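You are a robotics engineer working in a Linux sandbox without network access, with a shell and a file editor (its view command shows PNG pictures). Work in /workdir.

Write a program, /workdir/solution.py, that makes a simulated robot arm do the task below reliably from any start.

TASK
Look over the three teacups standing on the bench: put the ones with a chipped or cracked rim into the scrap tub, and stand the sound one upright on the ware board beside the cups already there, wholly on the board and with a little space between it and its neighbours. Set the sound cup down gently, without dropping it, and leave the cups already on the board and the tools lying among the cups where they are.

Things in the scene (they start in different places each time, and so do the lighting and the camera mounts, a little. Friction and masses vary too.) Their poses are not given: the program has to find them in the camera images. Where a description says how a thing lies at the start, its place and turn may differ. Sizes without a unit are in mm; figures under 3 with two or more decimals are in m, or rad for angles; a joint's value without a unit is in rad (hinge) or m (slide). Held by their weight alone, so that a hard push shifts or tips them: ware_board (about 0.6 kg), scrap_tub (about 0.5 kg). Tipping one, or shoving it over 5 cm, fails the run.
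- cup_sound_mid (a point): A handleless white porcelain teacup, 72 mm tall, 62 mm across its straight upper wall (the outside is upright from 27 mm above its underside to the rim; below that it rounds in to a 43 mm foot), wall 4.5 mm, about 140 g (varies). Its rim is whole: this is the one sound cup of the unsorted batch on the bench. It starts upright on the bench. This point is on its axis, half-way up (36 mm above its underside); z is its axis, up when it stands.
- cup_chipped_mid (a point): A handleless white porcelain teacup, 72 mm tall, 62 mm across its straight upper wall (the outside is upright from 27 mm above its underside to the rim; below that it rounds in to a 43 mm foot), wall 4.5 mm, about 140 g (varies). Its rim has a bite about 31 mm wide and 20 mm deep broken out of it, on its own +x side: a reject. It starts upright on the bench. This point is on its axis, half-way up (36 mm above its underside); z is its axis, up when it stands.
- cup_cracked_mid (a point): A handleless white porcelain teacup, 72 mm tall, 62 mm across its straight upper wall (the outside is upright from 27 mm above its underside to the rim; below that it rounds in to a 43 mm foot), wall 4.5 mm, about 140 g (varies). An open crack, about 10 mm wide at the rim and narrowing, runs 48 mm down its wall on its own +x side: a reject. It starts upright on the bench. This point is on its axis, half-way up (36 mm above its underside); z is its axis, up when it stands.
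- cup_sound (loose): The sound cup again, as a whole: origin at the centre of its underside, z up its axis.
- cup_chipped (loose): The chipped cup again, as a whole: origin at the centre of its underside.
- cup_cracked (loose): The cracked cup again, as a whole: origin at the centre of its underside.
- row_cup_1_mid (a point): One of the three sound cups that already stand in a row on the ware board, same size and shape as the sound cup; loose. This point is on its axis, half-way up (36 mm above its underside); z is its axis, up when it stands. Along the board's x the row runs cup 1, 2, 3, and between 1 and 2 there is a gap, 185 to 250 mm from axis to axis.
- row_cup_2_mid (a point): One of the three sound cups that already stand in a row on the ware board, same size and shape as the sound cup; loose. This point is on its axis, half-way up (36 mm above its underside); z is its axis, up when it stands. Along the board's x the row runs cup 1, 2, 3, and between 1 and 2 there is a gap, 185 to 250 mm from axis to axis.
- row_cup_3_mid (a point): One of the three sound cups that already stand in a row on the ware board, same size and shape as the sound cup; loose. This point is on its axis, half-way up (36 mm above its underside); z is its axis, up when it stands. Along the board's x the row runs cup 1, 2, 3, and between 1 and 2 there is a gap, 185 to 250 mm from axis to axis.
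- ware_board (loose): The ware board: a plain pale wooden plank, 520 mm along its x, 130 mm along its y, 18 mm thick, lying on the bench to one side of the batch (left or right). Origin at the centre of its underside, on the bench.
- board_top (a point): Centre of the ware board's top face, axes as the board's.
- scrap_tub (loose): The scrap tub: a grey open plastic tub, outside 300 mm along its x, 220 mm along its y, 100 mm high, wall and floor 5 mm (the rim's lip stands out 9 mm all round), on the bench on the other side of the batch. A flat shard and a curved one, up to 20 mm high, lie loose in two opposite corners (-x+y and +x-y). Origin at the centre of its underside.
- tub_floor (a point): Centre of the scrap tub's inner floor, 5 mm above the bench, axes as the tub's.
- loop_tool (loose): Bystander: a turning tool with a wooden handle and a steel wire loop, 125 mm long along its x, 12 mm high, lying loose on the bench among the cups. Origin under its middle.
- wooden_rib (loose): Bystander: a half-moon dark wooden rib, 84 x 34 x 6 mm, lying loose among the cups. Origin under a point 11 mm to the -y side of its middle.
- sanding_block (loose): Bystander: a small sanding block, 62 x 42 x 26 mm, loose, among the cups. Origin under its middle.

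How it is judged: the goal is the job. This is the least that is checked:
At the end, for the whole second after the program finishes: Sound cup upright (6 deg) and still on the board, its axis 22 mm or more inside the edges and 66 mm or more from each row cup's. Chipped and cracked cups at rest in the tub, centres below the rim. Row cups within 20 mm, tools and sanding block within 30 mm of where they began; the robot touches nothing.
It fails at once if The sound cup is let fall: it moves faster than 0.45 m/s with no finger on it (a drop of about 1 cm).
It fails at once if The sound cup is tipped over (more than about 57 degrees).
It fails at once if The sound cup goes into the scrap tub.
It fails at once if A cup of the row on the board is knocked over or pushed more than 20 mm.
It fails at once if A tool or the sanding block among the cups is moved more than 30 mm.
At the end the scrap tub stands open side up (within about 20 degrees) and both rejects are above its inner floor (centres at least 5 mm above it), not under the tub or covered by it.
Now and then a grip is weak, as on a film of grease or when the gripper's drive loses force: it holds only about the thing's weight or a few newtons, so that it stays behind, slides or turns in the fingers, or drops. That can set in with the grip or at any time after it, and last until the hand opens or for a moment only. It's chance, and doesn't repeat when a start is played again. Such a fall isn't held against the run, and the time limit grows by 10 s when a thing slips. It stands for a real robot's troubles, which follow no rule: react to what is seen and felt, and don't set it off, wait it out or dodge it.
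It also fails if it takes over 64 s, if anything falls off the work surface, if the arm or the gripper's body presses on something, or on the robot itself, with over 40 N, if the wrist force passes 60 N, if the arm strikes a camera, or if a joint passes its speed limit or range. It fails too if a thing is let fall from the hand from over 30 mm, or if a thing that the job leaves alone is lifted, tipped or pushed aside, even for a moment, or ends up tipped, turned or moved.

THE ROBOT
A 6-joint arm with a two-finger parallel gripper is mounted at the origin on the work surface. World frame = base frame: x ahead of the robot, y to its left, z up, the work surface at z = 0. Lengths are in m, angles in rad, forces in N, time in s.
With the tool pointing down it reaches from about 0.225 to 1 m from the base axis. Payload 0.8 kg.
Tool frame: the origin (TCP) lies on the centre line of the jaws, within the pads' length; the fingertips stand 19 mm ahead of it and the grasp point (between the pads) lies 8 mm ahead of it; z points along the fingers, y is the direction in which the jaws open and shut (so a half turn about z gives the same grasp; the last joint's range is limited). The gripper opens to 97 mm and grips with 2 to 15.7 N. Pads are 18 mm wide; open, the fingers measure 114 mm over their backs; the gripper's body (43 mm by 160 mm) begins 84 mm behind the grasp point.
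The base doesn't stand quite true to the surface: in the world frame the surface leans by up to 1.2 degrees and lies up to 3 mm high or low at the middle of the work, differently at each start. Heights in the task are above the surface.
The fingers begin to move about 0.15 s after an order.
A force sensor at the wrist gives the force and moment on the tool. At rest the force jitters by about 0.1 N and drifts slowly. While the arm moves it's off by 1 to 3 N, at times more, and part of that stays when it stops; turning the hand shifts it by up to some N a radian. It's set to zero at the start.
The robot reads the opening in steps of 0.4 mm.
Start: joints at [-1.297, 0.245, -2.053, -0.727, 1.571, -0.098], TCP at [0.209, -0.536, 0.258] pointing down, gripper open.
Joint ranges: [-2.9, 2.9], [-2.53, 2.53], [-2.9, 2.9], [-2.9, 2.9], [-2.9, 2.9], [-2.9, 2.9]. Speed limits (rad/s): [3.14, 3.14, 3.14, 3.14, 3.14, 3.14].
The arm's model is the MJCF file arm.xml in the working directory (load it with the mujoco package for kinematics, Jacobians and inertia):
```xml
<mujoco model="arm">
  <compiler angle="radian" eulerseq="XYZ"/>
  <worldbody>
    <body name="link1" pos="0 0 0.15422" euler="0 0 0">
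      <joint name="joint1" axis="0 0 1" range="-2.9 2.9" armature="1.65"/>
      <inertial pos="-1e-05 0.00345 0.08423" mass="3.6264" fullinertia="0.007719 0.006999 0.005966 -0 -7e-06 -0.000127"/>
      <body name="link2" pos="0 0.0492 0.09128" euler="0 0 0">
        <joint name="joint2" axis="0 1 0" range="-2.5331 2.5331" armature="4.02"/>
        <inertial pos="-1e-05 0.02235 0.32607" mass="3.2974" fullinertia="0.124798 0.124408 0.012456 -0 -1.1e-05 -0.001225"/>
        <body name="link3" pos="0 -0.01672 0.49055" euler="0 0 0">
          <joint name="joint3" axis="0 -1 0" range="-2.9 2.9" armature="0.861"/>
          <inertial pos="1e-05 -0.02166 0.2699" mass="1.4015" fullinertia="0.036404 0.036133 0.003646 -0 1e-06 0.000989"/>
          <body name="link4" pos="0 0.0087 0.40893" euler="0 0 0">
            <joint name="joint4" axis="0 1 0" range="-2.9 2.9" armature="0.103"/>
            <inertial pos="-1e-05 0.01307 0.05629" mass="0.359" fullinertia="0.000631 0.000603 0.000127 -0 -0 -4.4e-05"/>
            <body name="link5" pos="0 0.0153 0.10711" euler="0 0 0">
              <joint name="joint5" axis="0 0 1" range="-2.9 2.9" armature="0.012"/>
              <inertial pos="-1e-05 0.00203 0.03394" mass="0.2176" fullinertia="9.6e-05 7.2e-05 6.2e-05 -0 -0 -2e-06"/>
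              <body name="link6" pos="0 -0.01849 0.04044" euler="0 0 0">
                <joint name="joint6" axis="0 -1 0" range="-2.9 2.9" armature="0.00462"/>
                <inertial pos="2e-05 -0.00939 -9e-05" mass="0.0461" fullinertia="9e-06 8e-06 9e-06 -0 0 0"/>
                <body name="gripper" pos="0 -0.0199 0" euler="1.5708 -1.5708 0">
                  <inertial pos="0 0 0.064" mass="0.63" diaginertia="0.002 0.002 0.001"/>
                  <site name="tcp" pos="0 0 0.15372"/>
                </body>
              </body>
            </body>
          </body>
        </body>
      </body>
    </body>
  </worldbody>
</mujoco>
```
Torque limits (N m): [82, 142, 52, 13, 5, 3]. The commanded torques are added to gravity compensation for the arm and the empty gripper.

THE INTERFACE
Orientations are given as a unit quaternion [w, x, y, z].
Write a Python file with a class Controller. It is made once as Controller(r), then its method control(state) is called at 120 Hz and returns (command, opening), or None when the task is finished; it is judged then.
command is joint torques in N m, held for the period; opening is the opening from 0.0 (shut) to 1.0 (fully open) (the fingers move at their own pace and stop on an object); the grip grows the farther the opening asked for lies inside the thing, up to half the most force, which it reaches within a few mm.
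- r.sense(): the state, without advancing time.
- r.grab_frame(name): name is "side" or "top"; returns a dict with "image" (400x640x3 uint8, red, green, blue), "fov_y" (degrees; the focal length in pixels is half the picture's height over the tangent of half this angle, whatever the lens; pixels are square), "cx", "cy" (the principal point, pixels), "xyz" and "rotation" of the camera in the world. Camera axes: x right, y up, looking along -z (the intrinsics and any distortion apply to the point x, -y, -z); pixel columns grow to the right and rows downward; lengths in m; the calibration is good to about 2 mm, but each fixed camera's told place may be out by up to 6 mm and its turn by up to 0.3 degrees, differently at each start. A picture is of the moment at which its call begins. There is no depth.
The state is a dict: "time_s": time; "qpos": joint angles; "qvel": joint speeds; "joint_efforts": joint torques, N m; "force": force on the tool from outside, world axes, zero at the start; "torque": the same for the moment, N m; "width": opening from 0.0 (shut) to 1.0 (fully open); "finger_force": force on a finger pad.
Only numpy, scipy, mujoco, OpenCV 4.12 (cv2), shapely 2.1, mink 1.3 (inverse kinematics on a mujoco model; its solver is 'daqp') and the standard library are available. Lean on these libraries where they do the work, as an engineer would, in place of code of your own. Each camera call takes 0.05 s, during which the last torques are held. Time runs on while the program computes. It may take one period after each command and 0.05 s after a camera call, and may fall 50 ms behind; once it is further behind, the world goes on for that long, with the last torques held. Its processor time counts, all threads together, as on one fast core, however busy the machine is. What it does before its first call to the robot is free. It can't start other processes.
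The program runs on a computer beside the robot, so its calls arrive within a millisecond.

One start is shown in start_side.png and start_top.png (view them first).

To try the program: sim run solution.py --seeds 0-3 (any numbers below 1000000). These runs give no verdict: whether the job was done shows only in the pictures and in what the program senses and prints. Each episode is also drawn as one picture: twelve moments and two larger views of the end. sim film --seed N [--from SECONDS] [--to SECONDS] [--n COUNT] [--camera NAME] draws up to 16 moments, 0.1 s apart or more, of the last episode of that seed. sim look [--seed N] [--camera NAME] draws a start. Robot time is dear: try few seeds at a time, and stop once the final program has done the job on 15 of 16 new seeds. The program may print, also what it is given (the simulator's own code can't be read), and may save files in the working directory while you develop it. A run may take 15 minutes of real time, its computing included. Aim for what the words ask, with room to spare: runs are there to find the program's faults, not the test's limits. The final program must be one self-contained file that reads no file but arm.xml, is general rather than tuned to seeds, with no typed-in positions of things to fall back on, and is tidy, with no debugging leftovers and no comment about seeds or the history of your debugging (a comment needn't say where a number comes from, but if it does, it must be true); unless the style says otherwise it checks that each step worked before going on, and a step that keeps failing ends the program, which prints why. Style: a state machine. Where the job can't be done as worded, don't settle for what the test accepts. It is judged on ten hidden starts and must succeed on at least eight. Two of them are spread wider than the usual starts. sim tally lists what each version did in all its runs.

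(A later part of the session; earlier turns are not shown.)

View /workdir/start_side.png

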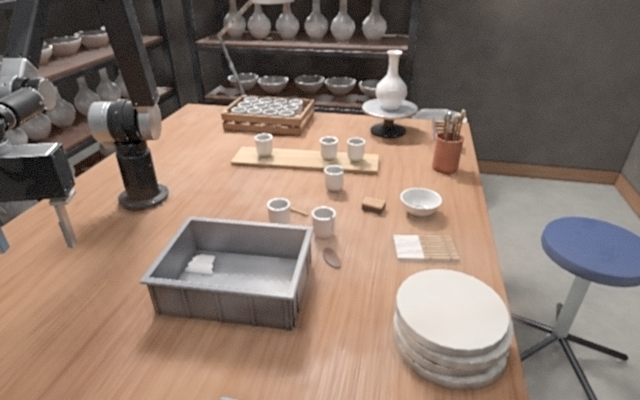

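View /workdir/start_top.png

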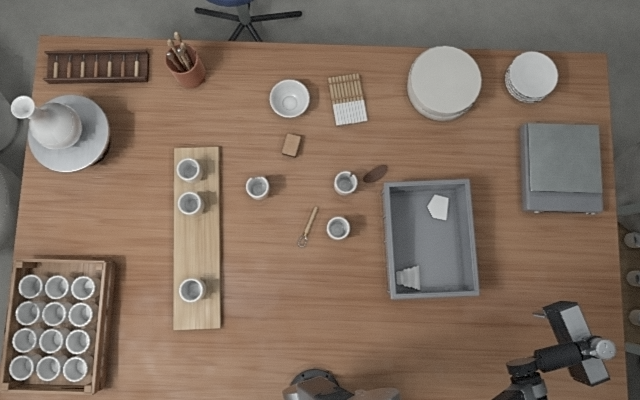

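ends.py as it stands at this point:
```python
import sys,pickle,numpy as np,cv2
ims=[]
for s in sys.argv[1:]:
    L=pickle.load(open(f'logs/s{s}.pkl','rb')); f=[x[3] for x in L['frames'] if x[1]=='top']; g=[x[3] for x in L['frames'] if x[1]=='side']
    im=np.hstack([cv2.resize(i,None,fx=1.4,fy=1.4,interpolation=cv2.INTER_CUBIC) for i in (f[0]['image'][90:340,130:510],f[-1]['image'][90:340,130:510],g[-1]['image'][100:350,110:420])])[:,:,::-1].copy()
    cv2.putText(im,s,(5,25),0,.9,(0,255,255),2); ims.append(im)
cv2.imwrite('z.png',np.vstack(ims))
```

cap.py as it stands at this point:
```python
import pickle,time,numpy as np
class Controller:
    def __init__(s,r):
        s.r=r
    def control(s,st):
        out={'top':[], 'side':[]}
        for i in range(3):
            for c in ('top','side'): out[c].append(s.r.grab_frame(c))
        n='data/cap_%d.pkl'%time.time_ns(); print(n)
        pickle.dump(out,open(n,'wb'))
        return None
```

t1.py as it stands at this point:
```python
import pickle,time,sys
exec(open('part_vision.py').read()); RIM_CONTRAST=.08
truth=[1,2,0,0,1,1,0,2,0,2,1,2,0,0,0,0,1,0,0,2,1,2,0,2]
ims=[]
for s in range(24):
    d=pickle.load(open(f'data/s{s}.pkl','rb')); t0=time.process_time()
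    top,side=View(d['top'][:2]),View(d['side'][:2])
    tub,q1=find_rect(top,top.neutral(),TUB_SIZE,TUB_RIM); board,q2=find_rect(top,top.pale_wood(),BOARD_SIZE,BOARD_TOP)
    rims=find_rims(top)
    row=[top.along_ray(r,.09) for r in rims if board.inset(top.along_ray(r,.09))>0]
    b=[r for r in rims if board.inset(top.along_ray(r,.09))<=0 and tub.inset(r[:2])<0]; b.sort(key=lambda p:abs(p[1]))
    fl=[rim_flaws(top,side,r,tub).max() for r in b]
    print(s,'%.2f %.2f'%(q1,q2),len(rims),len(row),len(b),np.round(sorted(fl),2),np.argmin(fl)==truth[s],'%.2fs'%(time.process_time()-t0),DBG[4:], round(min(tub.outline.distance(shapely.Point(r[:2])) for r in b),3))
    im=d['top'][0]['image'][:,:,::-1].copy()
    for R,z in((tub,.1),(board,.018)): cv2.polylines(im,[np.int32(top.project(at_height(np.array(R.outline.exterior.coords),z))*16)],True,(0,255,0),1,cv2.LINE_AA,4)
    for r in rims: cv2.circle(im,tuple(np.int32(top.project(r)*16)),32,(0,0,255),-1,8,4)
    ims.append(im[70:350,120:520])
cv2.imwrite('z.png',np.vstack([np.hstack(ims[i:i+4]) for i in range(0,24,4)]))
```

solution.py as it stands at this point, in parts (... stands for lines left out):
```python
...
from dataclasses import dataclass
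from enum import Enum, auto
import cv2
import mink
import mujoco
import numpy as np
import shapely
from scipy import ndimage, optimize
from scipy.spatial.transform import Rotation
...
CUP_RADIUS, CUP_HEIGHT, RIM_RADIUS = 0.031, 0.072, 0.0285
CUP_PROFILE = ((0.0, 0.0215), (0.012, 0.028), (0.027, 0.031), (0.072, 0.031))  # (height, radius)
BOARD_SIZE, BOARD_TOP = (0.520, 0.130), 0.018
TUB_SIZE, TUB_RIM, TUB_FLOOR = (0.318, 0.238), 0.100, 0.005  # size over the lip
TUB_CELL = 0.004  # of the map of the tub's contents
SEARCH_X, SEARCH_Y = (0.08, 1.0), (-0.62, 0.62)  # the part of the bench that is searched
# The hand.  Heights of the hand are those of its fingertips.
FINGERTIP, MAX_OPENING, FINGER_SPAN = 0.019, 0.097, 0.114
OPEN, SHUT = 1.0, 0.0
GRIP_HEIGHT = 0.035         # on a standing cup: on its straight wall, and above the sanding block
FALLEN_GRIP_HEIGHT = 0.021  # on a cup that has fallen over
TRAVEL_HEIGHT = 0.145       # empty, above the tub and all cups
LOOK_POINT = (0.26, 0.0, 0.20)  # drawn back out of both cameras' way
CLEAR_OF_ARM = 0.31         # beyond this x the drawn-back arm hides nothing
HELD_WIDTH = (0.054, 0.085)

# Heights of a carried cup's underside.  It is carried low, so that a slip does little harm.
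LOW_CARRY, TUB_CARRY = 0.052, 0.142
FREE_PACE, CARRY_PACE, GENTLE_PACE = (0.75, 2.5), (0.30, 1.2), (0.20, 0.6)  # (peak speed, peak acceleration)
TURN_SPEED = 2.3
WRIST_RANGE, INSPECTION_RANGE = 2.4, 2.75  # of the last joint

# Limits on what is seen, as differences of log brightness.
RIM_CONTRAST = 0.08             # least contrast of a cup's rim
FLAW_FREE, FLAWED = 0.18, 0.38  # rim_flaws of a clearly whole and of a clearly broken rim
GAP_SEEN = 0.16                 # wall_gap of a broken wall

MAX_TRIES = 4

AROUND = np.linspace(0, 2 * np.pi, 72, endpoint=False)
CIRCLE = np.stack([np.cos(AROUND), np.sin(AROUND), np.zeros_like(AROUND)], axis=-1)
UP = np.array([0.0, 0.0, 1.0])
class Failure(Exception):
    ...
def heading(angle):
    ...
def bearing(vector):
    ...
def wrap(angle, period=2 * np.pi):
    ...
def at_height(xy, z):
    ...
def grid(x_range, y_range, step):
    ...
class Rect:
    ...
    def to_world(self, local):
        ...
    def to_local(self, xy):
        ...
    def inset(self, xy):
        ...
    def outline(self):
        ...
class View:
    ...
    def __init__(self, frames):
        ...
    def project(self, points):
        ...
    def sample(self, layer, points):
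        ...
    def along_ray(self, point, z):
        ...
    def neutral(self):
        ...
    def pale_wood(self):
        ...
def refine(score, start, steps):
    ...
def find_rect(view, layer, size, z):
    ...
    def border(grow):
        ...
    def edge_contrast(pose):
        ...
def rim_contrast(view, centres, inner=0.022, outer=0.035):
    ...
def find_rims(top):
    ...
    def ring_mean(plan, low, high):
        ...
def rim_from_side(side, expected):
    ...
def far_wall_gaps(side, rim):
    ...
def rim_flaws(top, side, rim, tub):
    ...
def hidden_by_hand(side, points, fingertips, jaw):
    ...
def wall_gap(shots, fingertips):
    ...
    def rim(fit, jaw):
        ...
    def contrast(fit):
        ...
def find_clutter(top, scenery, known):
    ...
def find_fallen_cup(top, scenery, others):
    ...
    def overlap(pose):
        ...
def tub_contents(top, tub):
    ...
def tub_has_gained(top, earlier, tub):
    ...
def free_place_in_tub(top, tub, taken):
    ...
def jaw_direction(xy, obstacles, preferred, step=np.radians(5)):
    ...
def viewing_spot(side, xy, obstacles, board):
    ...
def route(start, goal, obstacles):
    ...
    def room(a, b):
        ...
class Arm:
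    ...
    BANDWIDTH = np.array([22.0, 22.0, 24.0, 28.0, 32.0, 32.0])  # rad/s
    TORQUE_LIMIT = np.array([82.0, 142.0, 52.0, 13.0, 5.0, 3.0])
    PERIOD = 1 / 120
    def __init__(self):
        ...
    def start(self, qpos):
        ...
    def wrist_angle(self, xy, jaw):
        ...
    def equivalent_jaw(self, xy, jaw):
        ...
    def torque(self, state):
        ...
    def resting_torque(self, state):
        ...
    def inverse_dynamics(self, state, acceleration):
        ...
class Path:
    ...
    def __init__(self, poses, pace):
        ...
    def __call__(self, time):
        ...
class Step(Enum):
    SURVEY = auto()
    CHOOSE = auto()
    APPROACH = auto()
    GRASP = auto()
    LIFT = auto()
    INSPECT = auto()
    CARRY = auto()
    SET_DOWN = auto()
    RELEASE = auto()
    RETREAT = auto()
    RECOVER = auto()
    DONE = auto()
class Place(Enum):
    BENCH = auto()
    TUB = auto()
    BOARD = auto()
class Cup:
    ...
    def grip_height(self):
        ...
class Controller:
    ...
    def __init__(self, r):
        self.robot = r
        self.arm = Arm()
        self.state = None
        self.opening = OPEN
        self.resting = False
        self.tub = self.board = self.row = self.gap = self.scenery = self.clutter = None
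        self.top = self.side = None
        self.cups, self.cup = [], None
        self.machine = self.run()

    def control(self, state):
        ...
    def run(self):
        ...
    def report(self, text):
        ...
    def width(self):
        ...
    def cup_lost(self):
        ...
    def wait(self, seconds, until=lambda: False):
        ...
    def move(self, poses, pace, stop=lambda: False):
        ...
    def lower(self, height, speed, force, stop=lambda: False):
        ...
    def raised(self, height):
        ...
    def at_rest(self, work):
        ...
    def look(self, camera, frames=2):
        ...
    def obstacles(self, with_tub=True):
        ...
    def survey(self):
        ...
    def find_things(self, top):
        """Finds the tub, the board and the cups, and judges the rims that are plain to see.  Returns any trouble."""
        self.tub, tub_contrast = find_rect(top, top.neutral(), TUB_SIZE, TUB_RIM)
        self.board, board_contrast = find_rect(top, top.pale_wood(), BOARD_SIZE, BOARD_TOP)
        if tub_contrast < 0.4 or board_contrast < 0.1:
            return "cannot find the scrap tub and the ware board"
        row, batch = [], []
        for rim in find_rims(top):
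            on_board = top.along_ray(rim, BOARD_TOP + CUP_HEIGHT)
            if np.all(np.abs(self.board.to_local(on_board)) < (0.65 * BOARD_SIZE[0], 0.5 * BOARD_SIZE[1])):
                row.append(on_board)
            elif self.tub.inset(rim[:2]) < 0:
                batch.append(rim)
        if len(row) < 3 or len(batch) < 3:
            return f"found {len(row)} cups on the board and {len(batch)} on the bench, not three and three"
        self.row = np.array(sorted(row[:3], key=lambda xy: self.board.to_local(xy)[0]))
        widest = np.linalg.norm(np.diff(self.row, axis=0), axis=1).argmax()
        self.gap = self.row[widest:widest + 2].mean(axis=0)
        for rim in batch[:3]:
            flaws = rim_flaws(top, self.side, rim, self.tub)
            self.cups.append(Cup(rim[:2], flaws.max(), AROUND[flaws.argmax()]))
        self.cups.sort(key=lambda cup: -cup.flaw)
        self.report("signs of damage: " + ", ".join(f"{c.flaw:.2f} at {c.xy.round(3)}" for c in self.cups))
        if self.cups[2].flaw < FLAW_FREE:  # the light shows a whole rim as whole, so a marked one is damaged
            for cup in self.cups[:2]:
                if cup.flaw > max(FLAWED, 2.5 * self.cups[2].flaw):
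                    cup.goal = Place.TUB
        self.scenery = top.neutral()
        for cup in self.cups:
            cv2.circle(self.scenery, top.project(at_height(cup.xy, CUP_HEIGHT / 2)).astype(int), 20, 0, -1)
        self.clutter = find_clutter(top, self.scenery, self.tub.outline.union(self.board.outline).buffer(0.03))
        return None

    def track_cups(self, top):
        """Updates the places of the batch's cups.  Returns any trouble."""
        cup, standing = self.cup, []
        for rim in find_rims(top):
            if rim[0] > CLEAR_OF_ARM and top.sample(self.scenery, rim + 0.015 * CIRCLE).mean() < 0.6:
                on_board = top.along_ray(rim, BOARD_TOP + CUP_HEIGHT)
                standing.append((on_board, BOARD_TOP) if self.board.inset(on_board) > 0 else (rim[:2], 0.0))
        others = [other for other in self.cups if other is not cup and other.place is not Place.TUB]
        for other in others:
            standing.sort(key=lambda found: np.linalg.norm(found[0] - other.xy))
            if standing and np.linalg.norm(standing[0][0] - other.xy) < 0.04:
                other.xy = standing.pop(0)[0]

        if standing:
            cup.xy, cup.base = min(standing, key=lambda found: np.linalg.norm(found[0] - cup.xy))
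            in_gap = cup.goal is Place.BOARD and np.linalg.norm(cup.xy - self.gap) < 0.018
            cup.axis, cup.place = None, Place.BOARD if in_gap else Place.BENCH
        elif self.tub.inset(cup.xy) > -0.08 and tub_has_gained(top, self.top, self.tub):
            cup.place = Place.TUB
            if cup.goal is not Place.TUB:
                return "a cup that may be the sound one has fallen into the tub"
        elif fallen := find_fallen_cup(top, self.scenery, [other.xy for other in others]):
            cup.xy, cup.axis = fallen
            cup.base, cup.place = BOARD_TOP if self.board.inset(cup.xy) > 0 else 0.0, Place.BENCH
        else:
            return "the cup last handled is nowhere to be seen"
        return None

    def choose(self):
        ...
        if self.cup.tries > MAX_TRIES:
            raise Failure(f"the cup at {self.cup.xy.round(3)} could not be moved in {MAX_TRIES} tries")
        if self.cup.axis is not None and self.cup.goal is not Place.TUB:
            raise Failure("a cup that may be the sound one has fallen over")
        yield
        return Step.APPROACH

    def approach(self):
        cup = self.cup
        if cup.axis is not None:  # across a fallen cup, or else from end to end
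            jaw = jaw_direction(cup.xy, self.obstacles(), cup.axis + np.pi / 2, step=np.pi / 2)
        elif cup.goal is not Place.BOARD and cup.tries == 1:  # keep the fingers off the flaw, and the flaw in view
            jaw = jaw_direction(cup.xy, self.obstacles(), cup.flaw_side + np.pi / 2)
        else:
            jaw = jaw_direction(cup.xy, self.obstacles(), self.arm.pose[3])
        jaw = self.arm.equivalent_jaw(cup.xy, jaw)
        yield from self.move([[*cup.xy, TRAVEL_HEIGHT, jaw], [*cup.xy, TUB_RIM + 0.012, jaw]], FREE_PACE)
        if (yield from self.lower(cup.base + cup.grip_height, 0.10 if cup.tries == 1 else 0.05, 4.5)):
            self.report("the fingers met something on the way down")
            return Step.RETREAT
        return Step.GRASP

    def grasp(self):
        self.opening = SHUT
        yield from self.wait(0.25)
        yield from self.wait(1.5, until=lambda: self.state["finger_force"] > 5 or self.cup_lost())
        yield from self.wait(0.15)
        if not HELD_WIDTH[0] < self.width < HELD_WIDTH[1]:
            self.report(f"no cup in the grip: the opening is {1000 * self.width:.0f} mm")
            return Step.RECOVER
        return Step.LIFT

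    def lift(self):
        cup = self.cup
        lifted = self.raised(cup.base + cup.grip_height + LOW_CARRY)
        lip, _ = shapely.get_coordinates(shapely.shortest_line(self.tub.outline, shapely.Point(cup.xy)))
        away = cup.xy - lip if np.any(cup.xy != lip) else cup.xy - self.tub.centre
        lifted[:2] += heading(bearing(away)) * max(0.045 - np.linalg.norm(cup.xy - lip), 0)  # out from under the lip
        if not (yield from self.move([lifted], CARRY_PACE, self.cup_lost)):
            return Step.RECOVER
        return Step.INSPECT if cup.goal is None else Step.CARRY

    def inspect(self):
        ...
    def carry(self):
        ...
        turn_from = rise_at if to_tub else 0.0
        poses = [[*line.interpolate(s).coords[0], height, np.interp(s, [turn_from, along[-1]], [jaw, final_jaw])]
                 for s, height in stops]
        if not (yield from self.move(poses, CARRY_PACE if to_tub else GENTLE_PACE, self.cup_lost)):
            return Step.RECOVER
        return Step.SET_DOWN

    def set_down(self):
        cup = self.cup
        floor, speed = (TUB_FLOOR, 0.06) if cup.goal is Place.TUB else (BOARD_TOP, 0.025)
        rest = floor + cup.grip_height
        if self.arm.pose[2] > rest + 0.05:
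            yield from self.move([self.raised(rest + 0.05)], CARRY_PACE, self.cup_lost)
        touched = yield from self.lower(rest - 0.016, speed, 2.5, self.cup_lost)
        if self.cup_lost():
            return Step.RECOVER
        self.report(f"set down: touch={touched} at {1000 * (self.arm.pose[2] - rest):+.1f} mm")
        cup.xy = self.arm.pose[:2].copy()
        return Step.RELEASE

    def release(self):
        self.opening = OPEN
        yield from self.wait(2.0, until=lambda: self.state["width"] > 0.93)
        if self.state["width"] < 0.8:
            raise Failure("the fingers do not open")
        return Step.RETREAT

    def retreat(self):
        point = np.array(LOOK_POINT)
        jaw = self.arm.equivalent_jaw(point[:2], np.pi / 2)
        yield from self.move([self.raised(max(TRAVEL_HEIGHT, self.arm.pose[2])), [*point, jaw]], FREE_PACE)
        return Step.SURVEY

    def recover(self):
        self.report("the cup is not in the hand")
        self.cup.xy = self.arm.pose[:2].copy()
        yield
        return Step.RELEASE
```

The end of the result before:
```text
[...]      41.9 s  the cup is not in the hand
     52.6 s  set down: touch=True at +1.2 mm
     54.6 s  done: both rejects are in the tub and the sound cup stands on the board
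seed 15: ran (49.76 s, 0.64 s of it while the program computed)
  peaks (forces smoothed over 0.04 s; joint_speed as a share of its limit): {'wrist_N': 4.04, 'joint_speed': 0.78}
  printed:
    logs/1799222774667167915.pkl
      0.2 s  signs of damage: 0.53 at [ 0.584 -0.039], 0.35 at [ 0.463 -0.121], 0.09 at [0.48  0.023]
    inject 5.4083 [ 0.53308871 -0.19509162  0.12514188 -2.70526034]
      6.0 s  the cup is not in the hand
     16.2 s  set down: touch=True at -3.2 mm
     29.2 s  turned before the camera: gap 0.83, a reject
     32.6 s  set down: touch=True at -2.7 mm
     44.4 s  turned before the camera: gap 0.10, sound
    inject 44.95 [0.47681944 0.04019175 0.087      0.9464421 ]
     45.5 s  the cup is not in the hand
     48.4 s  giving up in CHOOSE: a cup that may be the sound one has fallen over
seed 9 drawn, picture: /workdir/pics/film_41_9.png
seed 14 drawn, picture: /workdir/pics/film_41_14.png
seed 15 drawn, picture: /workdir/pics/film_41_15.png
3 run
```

```bash
cd /workdir; sim film --seed 9 --from 46 --to 52 --n 16 --camera side; python ends.py 9 14 15
```

View /workdir/z.png

View /workdir/pics/part_2_9.png

```text
picture: /workdir/pics/part_2_9.png
```

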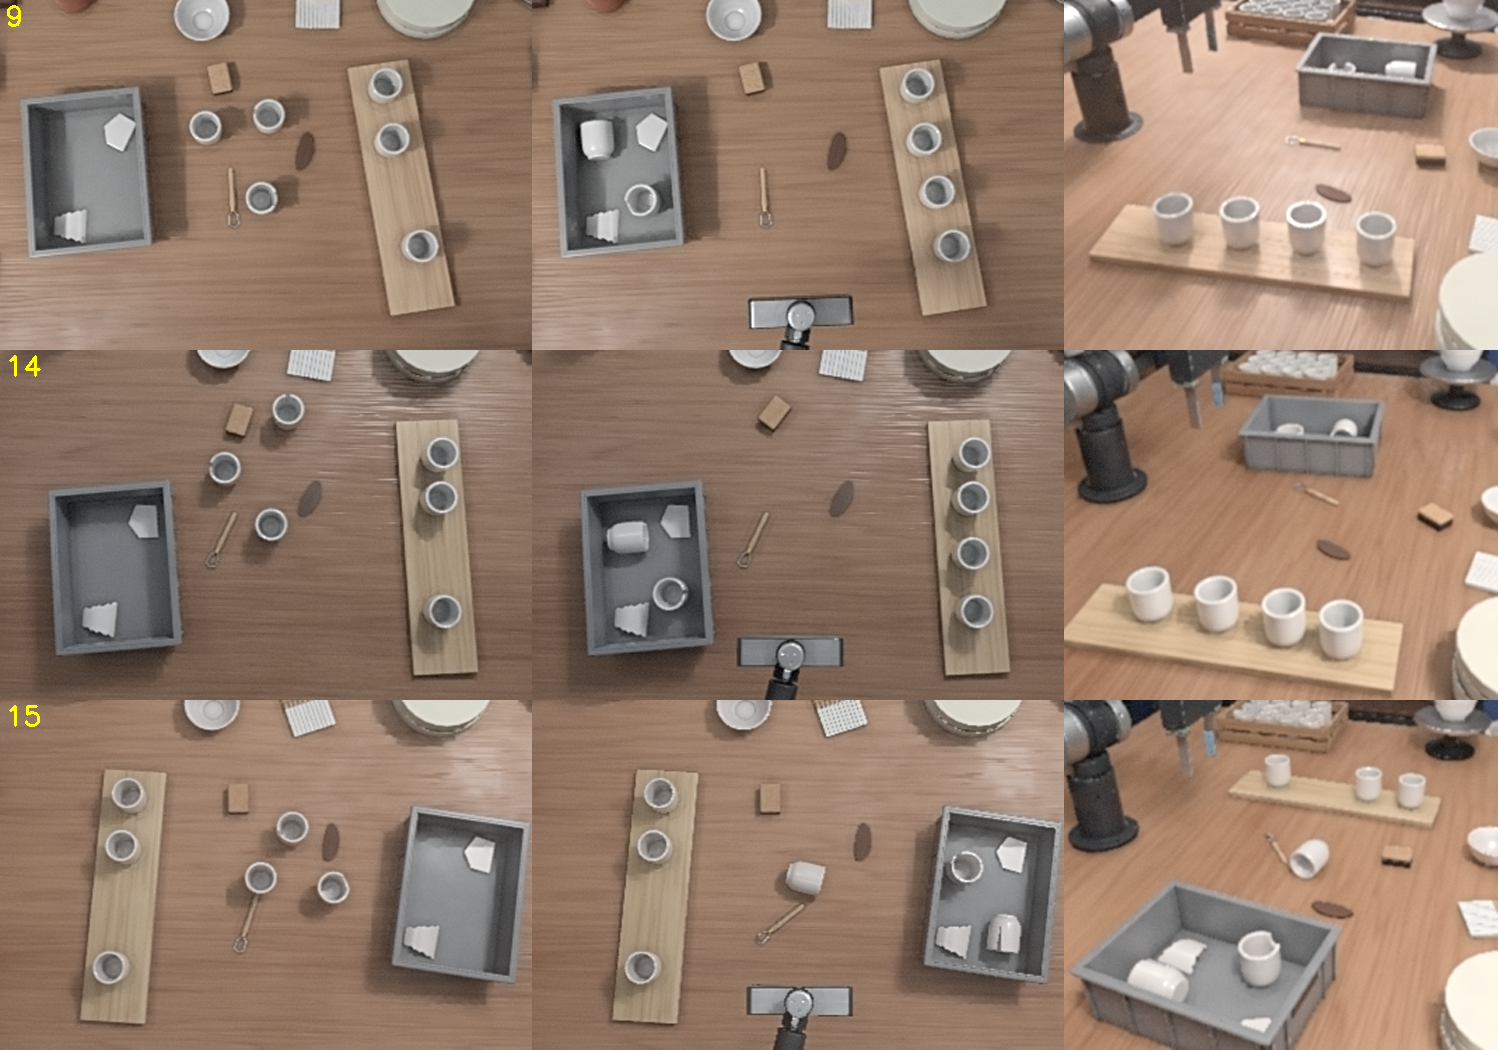

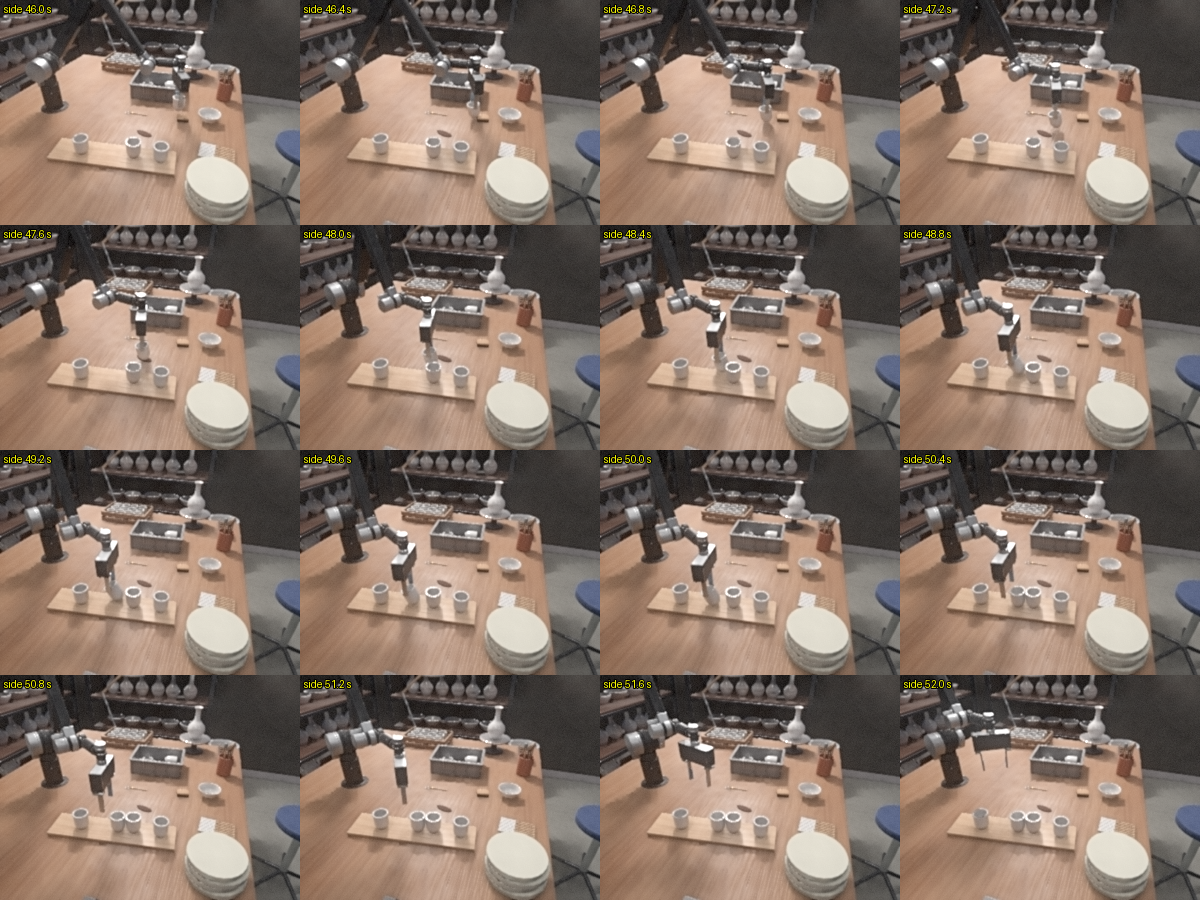

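```bash
cd /workdir; python - <<'E'
s=open('part_rest.py').read()
s=s.replace("if rim[0] > CLEAR_OF_ARM and","if np.linalg.norm(rim[:2]) > CLEAR_OF_ARM and")
s=s.replace("""        row, batch = [], []
""","""        row, batch, across = [], [], self.tub.centre - self.board.centre
""")
s=s.replace("elif self.tub.inset(rim[:2]) < 0:","elif self.tub.inset(rim[:2]) < 0 < (rim[:2] - self.board.centre) @ across < across @ across:")
s=s.replace("""        self.report(f"set down: touch={touched} at {1000 * (self.arm.pose[2] - rest):+.1f} mm")
""","""        if touched:
            self.report(f"set down ({cup.goal.name.lower()}), {1000 * (self.arm.pose[2] - rest):+.0f} mm from expected")
        else:  # well below the surface's level: the cup stands, and has slid up in a weak grip
            self.report(f"set down ({cup.goal.name.lower()}) without feeling it land")
""")
s=s.replace("""    def approach(self):
""","""    def approach(self):
        \"\"\"Brings the open fingers down on either side of the cup.\"\"\"
""").replace("""    def grasp(self):
""","""    def grasp(self):
        \"\"\"Shuts the fingers and checks that they have stopped at a cup's width.\"\"\"
""").replace("""    def lift(self):
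""","""    def lift(self):
        \"\"\"Lifts by more than the depth of the grip, so that the fingers shut if the cup stays behind.\"\"\"
""").replace("""    def set_down(self):
""","""    def set_down(self):
        \"\"\"Lowers the cup until the wrist feels it land.\"\"\"
""").replace("""    def retreat(self):
""","""    def retreat(self):
        \"\"\"Goes straight up, then back out of the cameras' way.\"\"\"
""").replace("""    def recover(self):
""","""    def recover(self):
        \"\"\"Notes where the cup was lost; the next survey finds it.\"\"\"
""").replace("""        self.robot = r
""","""        self.robot = r
""")
open('part_rest.py','w').write(s)
v=open('part_vision.py').read().replace("CLEAR_OF_ARM = 0.31         # beyond this x the drawn-back arm hides nothing","CLEAR_OF_ARM = 0.31         # farther than this from the base, the drawn-back arm hides nothing").replace("GAP_SEEN = 0.16","GAP_SEEN = 0.17");open('part_vision.py','w').write(v)
E
cat part_vision.py part_rest.py > solution.py
sim run cap.py --seeds 24-53 > log; python - <<'E'
import re,os
t=open('log').read()
for s,f in re.findall(r'seed (\d+):.*?(data/cap_\d+.pkl)',t,re.S): os.rename(f,f'data/s{s}.pkl')
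E
cat > t3.py <<'E'
from solution import *
import pickle
ims=[]
for s in range(54):
    d=pickle.load(open(f'data/s{s}.pkl','rb')); c=Controller(None); c.report=lambda t:0
    top=View(d['top'][:2]); c.side=View(d['side'][:2]); r=c.find_things(top)
    print(s,r,[round(float(k.flaw),2) for k in c.cups],r or (np.linalg.norm(np.diff(c.row,axis=0),axis=1)*1e3).round(),r or (c.board.to_local(c.gap)*1e3).round(),'%.2f %.2f'%(find_rect(top,top.neutral(),TUB_SIZE,.1)[1],find_rect(top,top.pale_wood(),BOARD_SIZE,.018)[1]))
    if s<24: continue
    im=d['top'][0]['image'][:,:,::-1].copy()
    for g,z in [(c.tub.outline,.1),(c.board.outline,.018)]+[(g,.04) for g in (shapely.get_parts(c.clutter) if not r else [])]: cv2.polylines(im,[np.int32(top.project(at_height(shapely.get_coordinates(g),z)))],True,(0,255,0))
    if not r:
      for p,z,col in [(c.gap,.018,(255,0,0))]+[(k.xy,.07,(0,0,255) if k.goal else (0,255,255)) for k in c.cups]: cv2.circle(im,np.int32(top.project(at_height(p,z))),3,col,-1)
    ims.append(im[60:350,125:515])
cv2.imwrite('z.png',np.vstack([np.hstack(ims[i:i+5]) for i in range(0,30,5)]))
E
python t3.py
```

View /workdir/z.png

```text
0 None [0.81, 0.47, 0.09] [207. 117.] [-35.  -2.] 0.91 0.39
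1 None [0.51, 0.41, 0.08] [215. 120.] [-34.  -4.] 0.89 0.50
2 None [0.45, 0.35, 0.14] [212. 121.] [-28.   2.] 0.93 0.45
3 None [0.67, 0.44, 0.08] [223. 101.] [-24.  -1.] 0.90 0.38
4 None [0.54, 0.53, 0.47] [211.  98.] [-15.  -2.] 0.93 0.26
5 None [0.6, 0.46, 0.13] [211. 124.] [-35.   5.] 0.90 0.42
6 None [0.55, 0.4, 0.2] [220. 120.] [-40.   1.] 0.85 0.47
7 None [0.8, 0.68, 0.1] [196. 118.] [-31.   2.] 0.90 0.37
8 None [0.74, 0.39, 0.11] [205. 111.] [-33.  -0.] 0.90 0.45
9 None [0.62, 0.31, 0.12] [217. 113.] [-22.   4.] 0.93 0.39
10 None [0.64, 0.48, 0.09] [217.  97.] [-20.  -8.] 0.93 0.41
11 None [0.82, 0.77, 0.21] [208. 120.] [-36.   5.] 0.88 0.41
12 None [0.61, 0.6, 0.07] [212. 110.] [59.  3.] 0.91 0.37
13 None [0.49, 0.48, 0.1] [240. 117.] [-35.   9.] 0.75 0.44
14 None [1.24, 0.85, 0.08] [222.  89.] [-24.   7.] 0.89 0.35
15 None [0.55, 0.34, 0.1] [239. 107.] [-31.  -1.] 0.92 0.37
16 None [1.36, 1.28, 0.06] [227. 113.] [-40.   0.] 0.94 0.38
17 None [0.59, 0.41, 0.1] [213. 119.] [-30.  -6.] 0.92 0.40
18 None [0.93, 0.48, 0.44] [212.  98.] [-28.   5.] 0.91 0.34
19 None [0.93, 0.8, 0.12] [208. 121.] [-36.   3.] 0.88 0.26
20 None [0.8, 0.61, 0.12] [241. 111.] [-40.   0.] 0.99 0.40
21 None [0.87, 0.8, 0.08] [235. 106.] [-34.   5.] 0.91 0.26
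22 None [0.72, 0.6, 0.07] [226. 117.] [-42.  -7.] 0.93 0.49
23 None [0.47, 0.24, 0.07] [214.  94.] [-26.   3.] 0.87 0.44
24 None [0.98, 0.52, 0.09] [221. 116.] [-36.  -0.] 0.98 0.47
25 None [0.87, 0.25, 0.08] [196. 121.] [-27.  -0.] 0.90 0.50
26 None [1.08, 0.91, 0.52] [213.  91.] [-19.   1.] 0.92 0.50
27 None [0.98, 0.64, 0.09] [238. 103.] [-32.  -2.] 0.91 0.28
28 None [0.63, 0.5, 0.12] [213. 121.] [-35.  -2.] 0.92 0.41
29 None [0.78, 0.76, 0.14] [215. 126.] [41. -4.] 0.90 0.34
30 None [0.55, 0.49, 0.09] [209. 100.] [-26.  -4.] 0.97 0.43
31 None [1.09, 0.61, 0.25] [227. 123.] [-38.  -5.] 0.99 0.51
32 None [0.6, 0.17, 0.14] [241. 112.] [-34. -12.] 0.88 0.47
33 None [0.54, 0.46, 0.11] [227. 120.] [-44.   6.] 0.90 0.41
34 None [0.78, 0.6, 0.12] [227. 121.] [-41.   1.] 0.85 0.47
35 None [0.95, 0.9, 0.17] [206. 114.] [-34.  -1.] 0.89 0.30
36 None [0.82, 0.28, 0.09] [222. 101.] [-28.  -8.] 0.93 0.46
37 None [0.29, 0.29, 0.1] [214.  95.] [-25.  -6.] 0.92 0.46
38 None [0.96, 0.53, 0.18] [223. 109.] [-33.  -1.] 0.93 0.50
39 None [0.61, 0.47, 0.09] [193. 124.] [60. -0.] 0.92 0.31
40 None [0.73, 0.45, 0.13] [203. 111.] [-25.   4.] 0.89 0.55
41 None [0.85, 0.32, 0.15] [237. 104.] [-39.   7.] 0.91 0.51
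42 None [0.91, 0.56, 0.14] [233. 107.] [-42.  10.] 0.91 0.46
43 None [0.77, 0.64, 0.12] [211.  88.] [-17.   6.] 0.92 0.44
44 None [0.94, 0.56, 0.15] [209.  99.] [-20.  -4.] 0.87 0.44
45 None [1.31, 1.01, 0.11] [194. 118.] [-28.   4.] 0.91 0.46
46 None [0.6, 0.49, 0.34] [237. 102.] [-35.  -7.] 0.93 0.48
47 None [0.98, 0.72, 0.1] [198. 133.] [9. 5.] 0.90 0.35
48 None [0.81, 0.76, 0.08] [214. 108.] [-26.   5.] 0.88 0.32
49 found 0 cups on the board and 6 on the bench, not three and three [] found 0 cups on the board and 6 on the bench, not three and three found 0 cups on the board and 6 on the bench, not three and three 0.93 0.21
50 None [0.72, 0.28, 0.1] [199. 107.] [-23.  -3.] 0.88 0.48
51 None [0.81, 0.27, 0.11] [224. 104.] [-33.   2.] 0.91 0.47
52 None [1.19, 0.81, 0.07] [230.  93.] [-28.   3.] 0.90 0.38
53 None [0.98, 0.84, 0.13] [199. 128.] [ 43. -10.] 0.93 0.24
```

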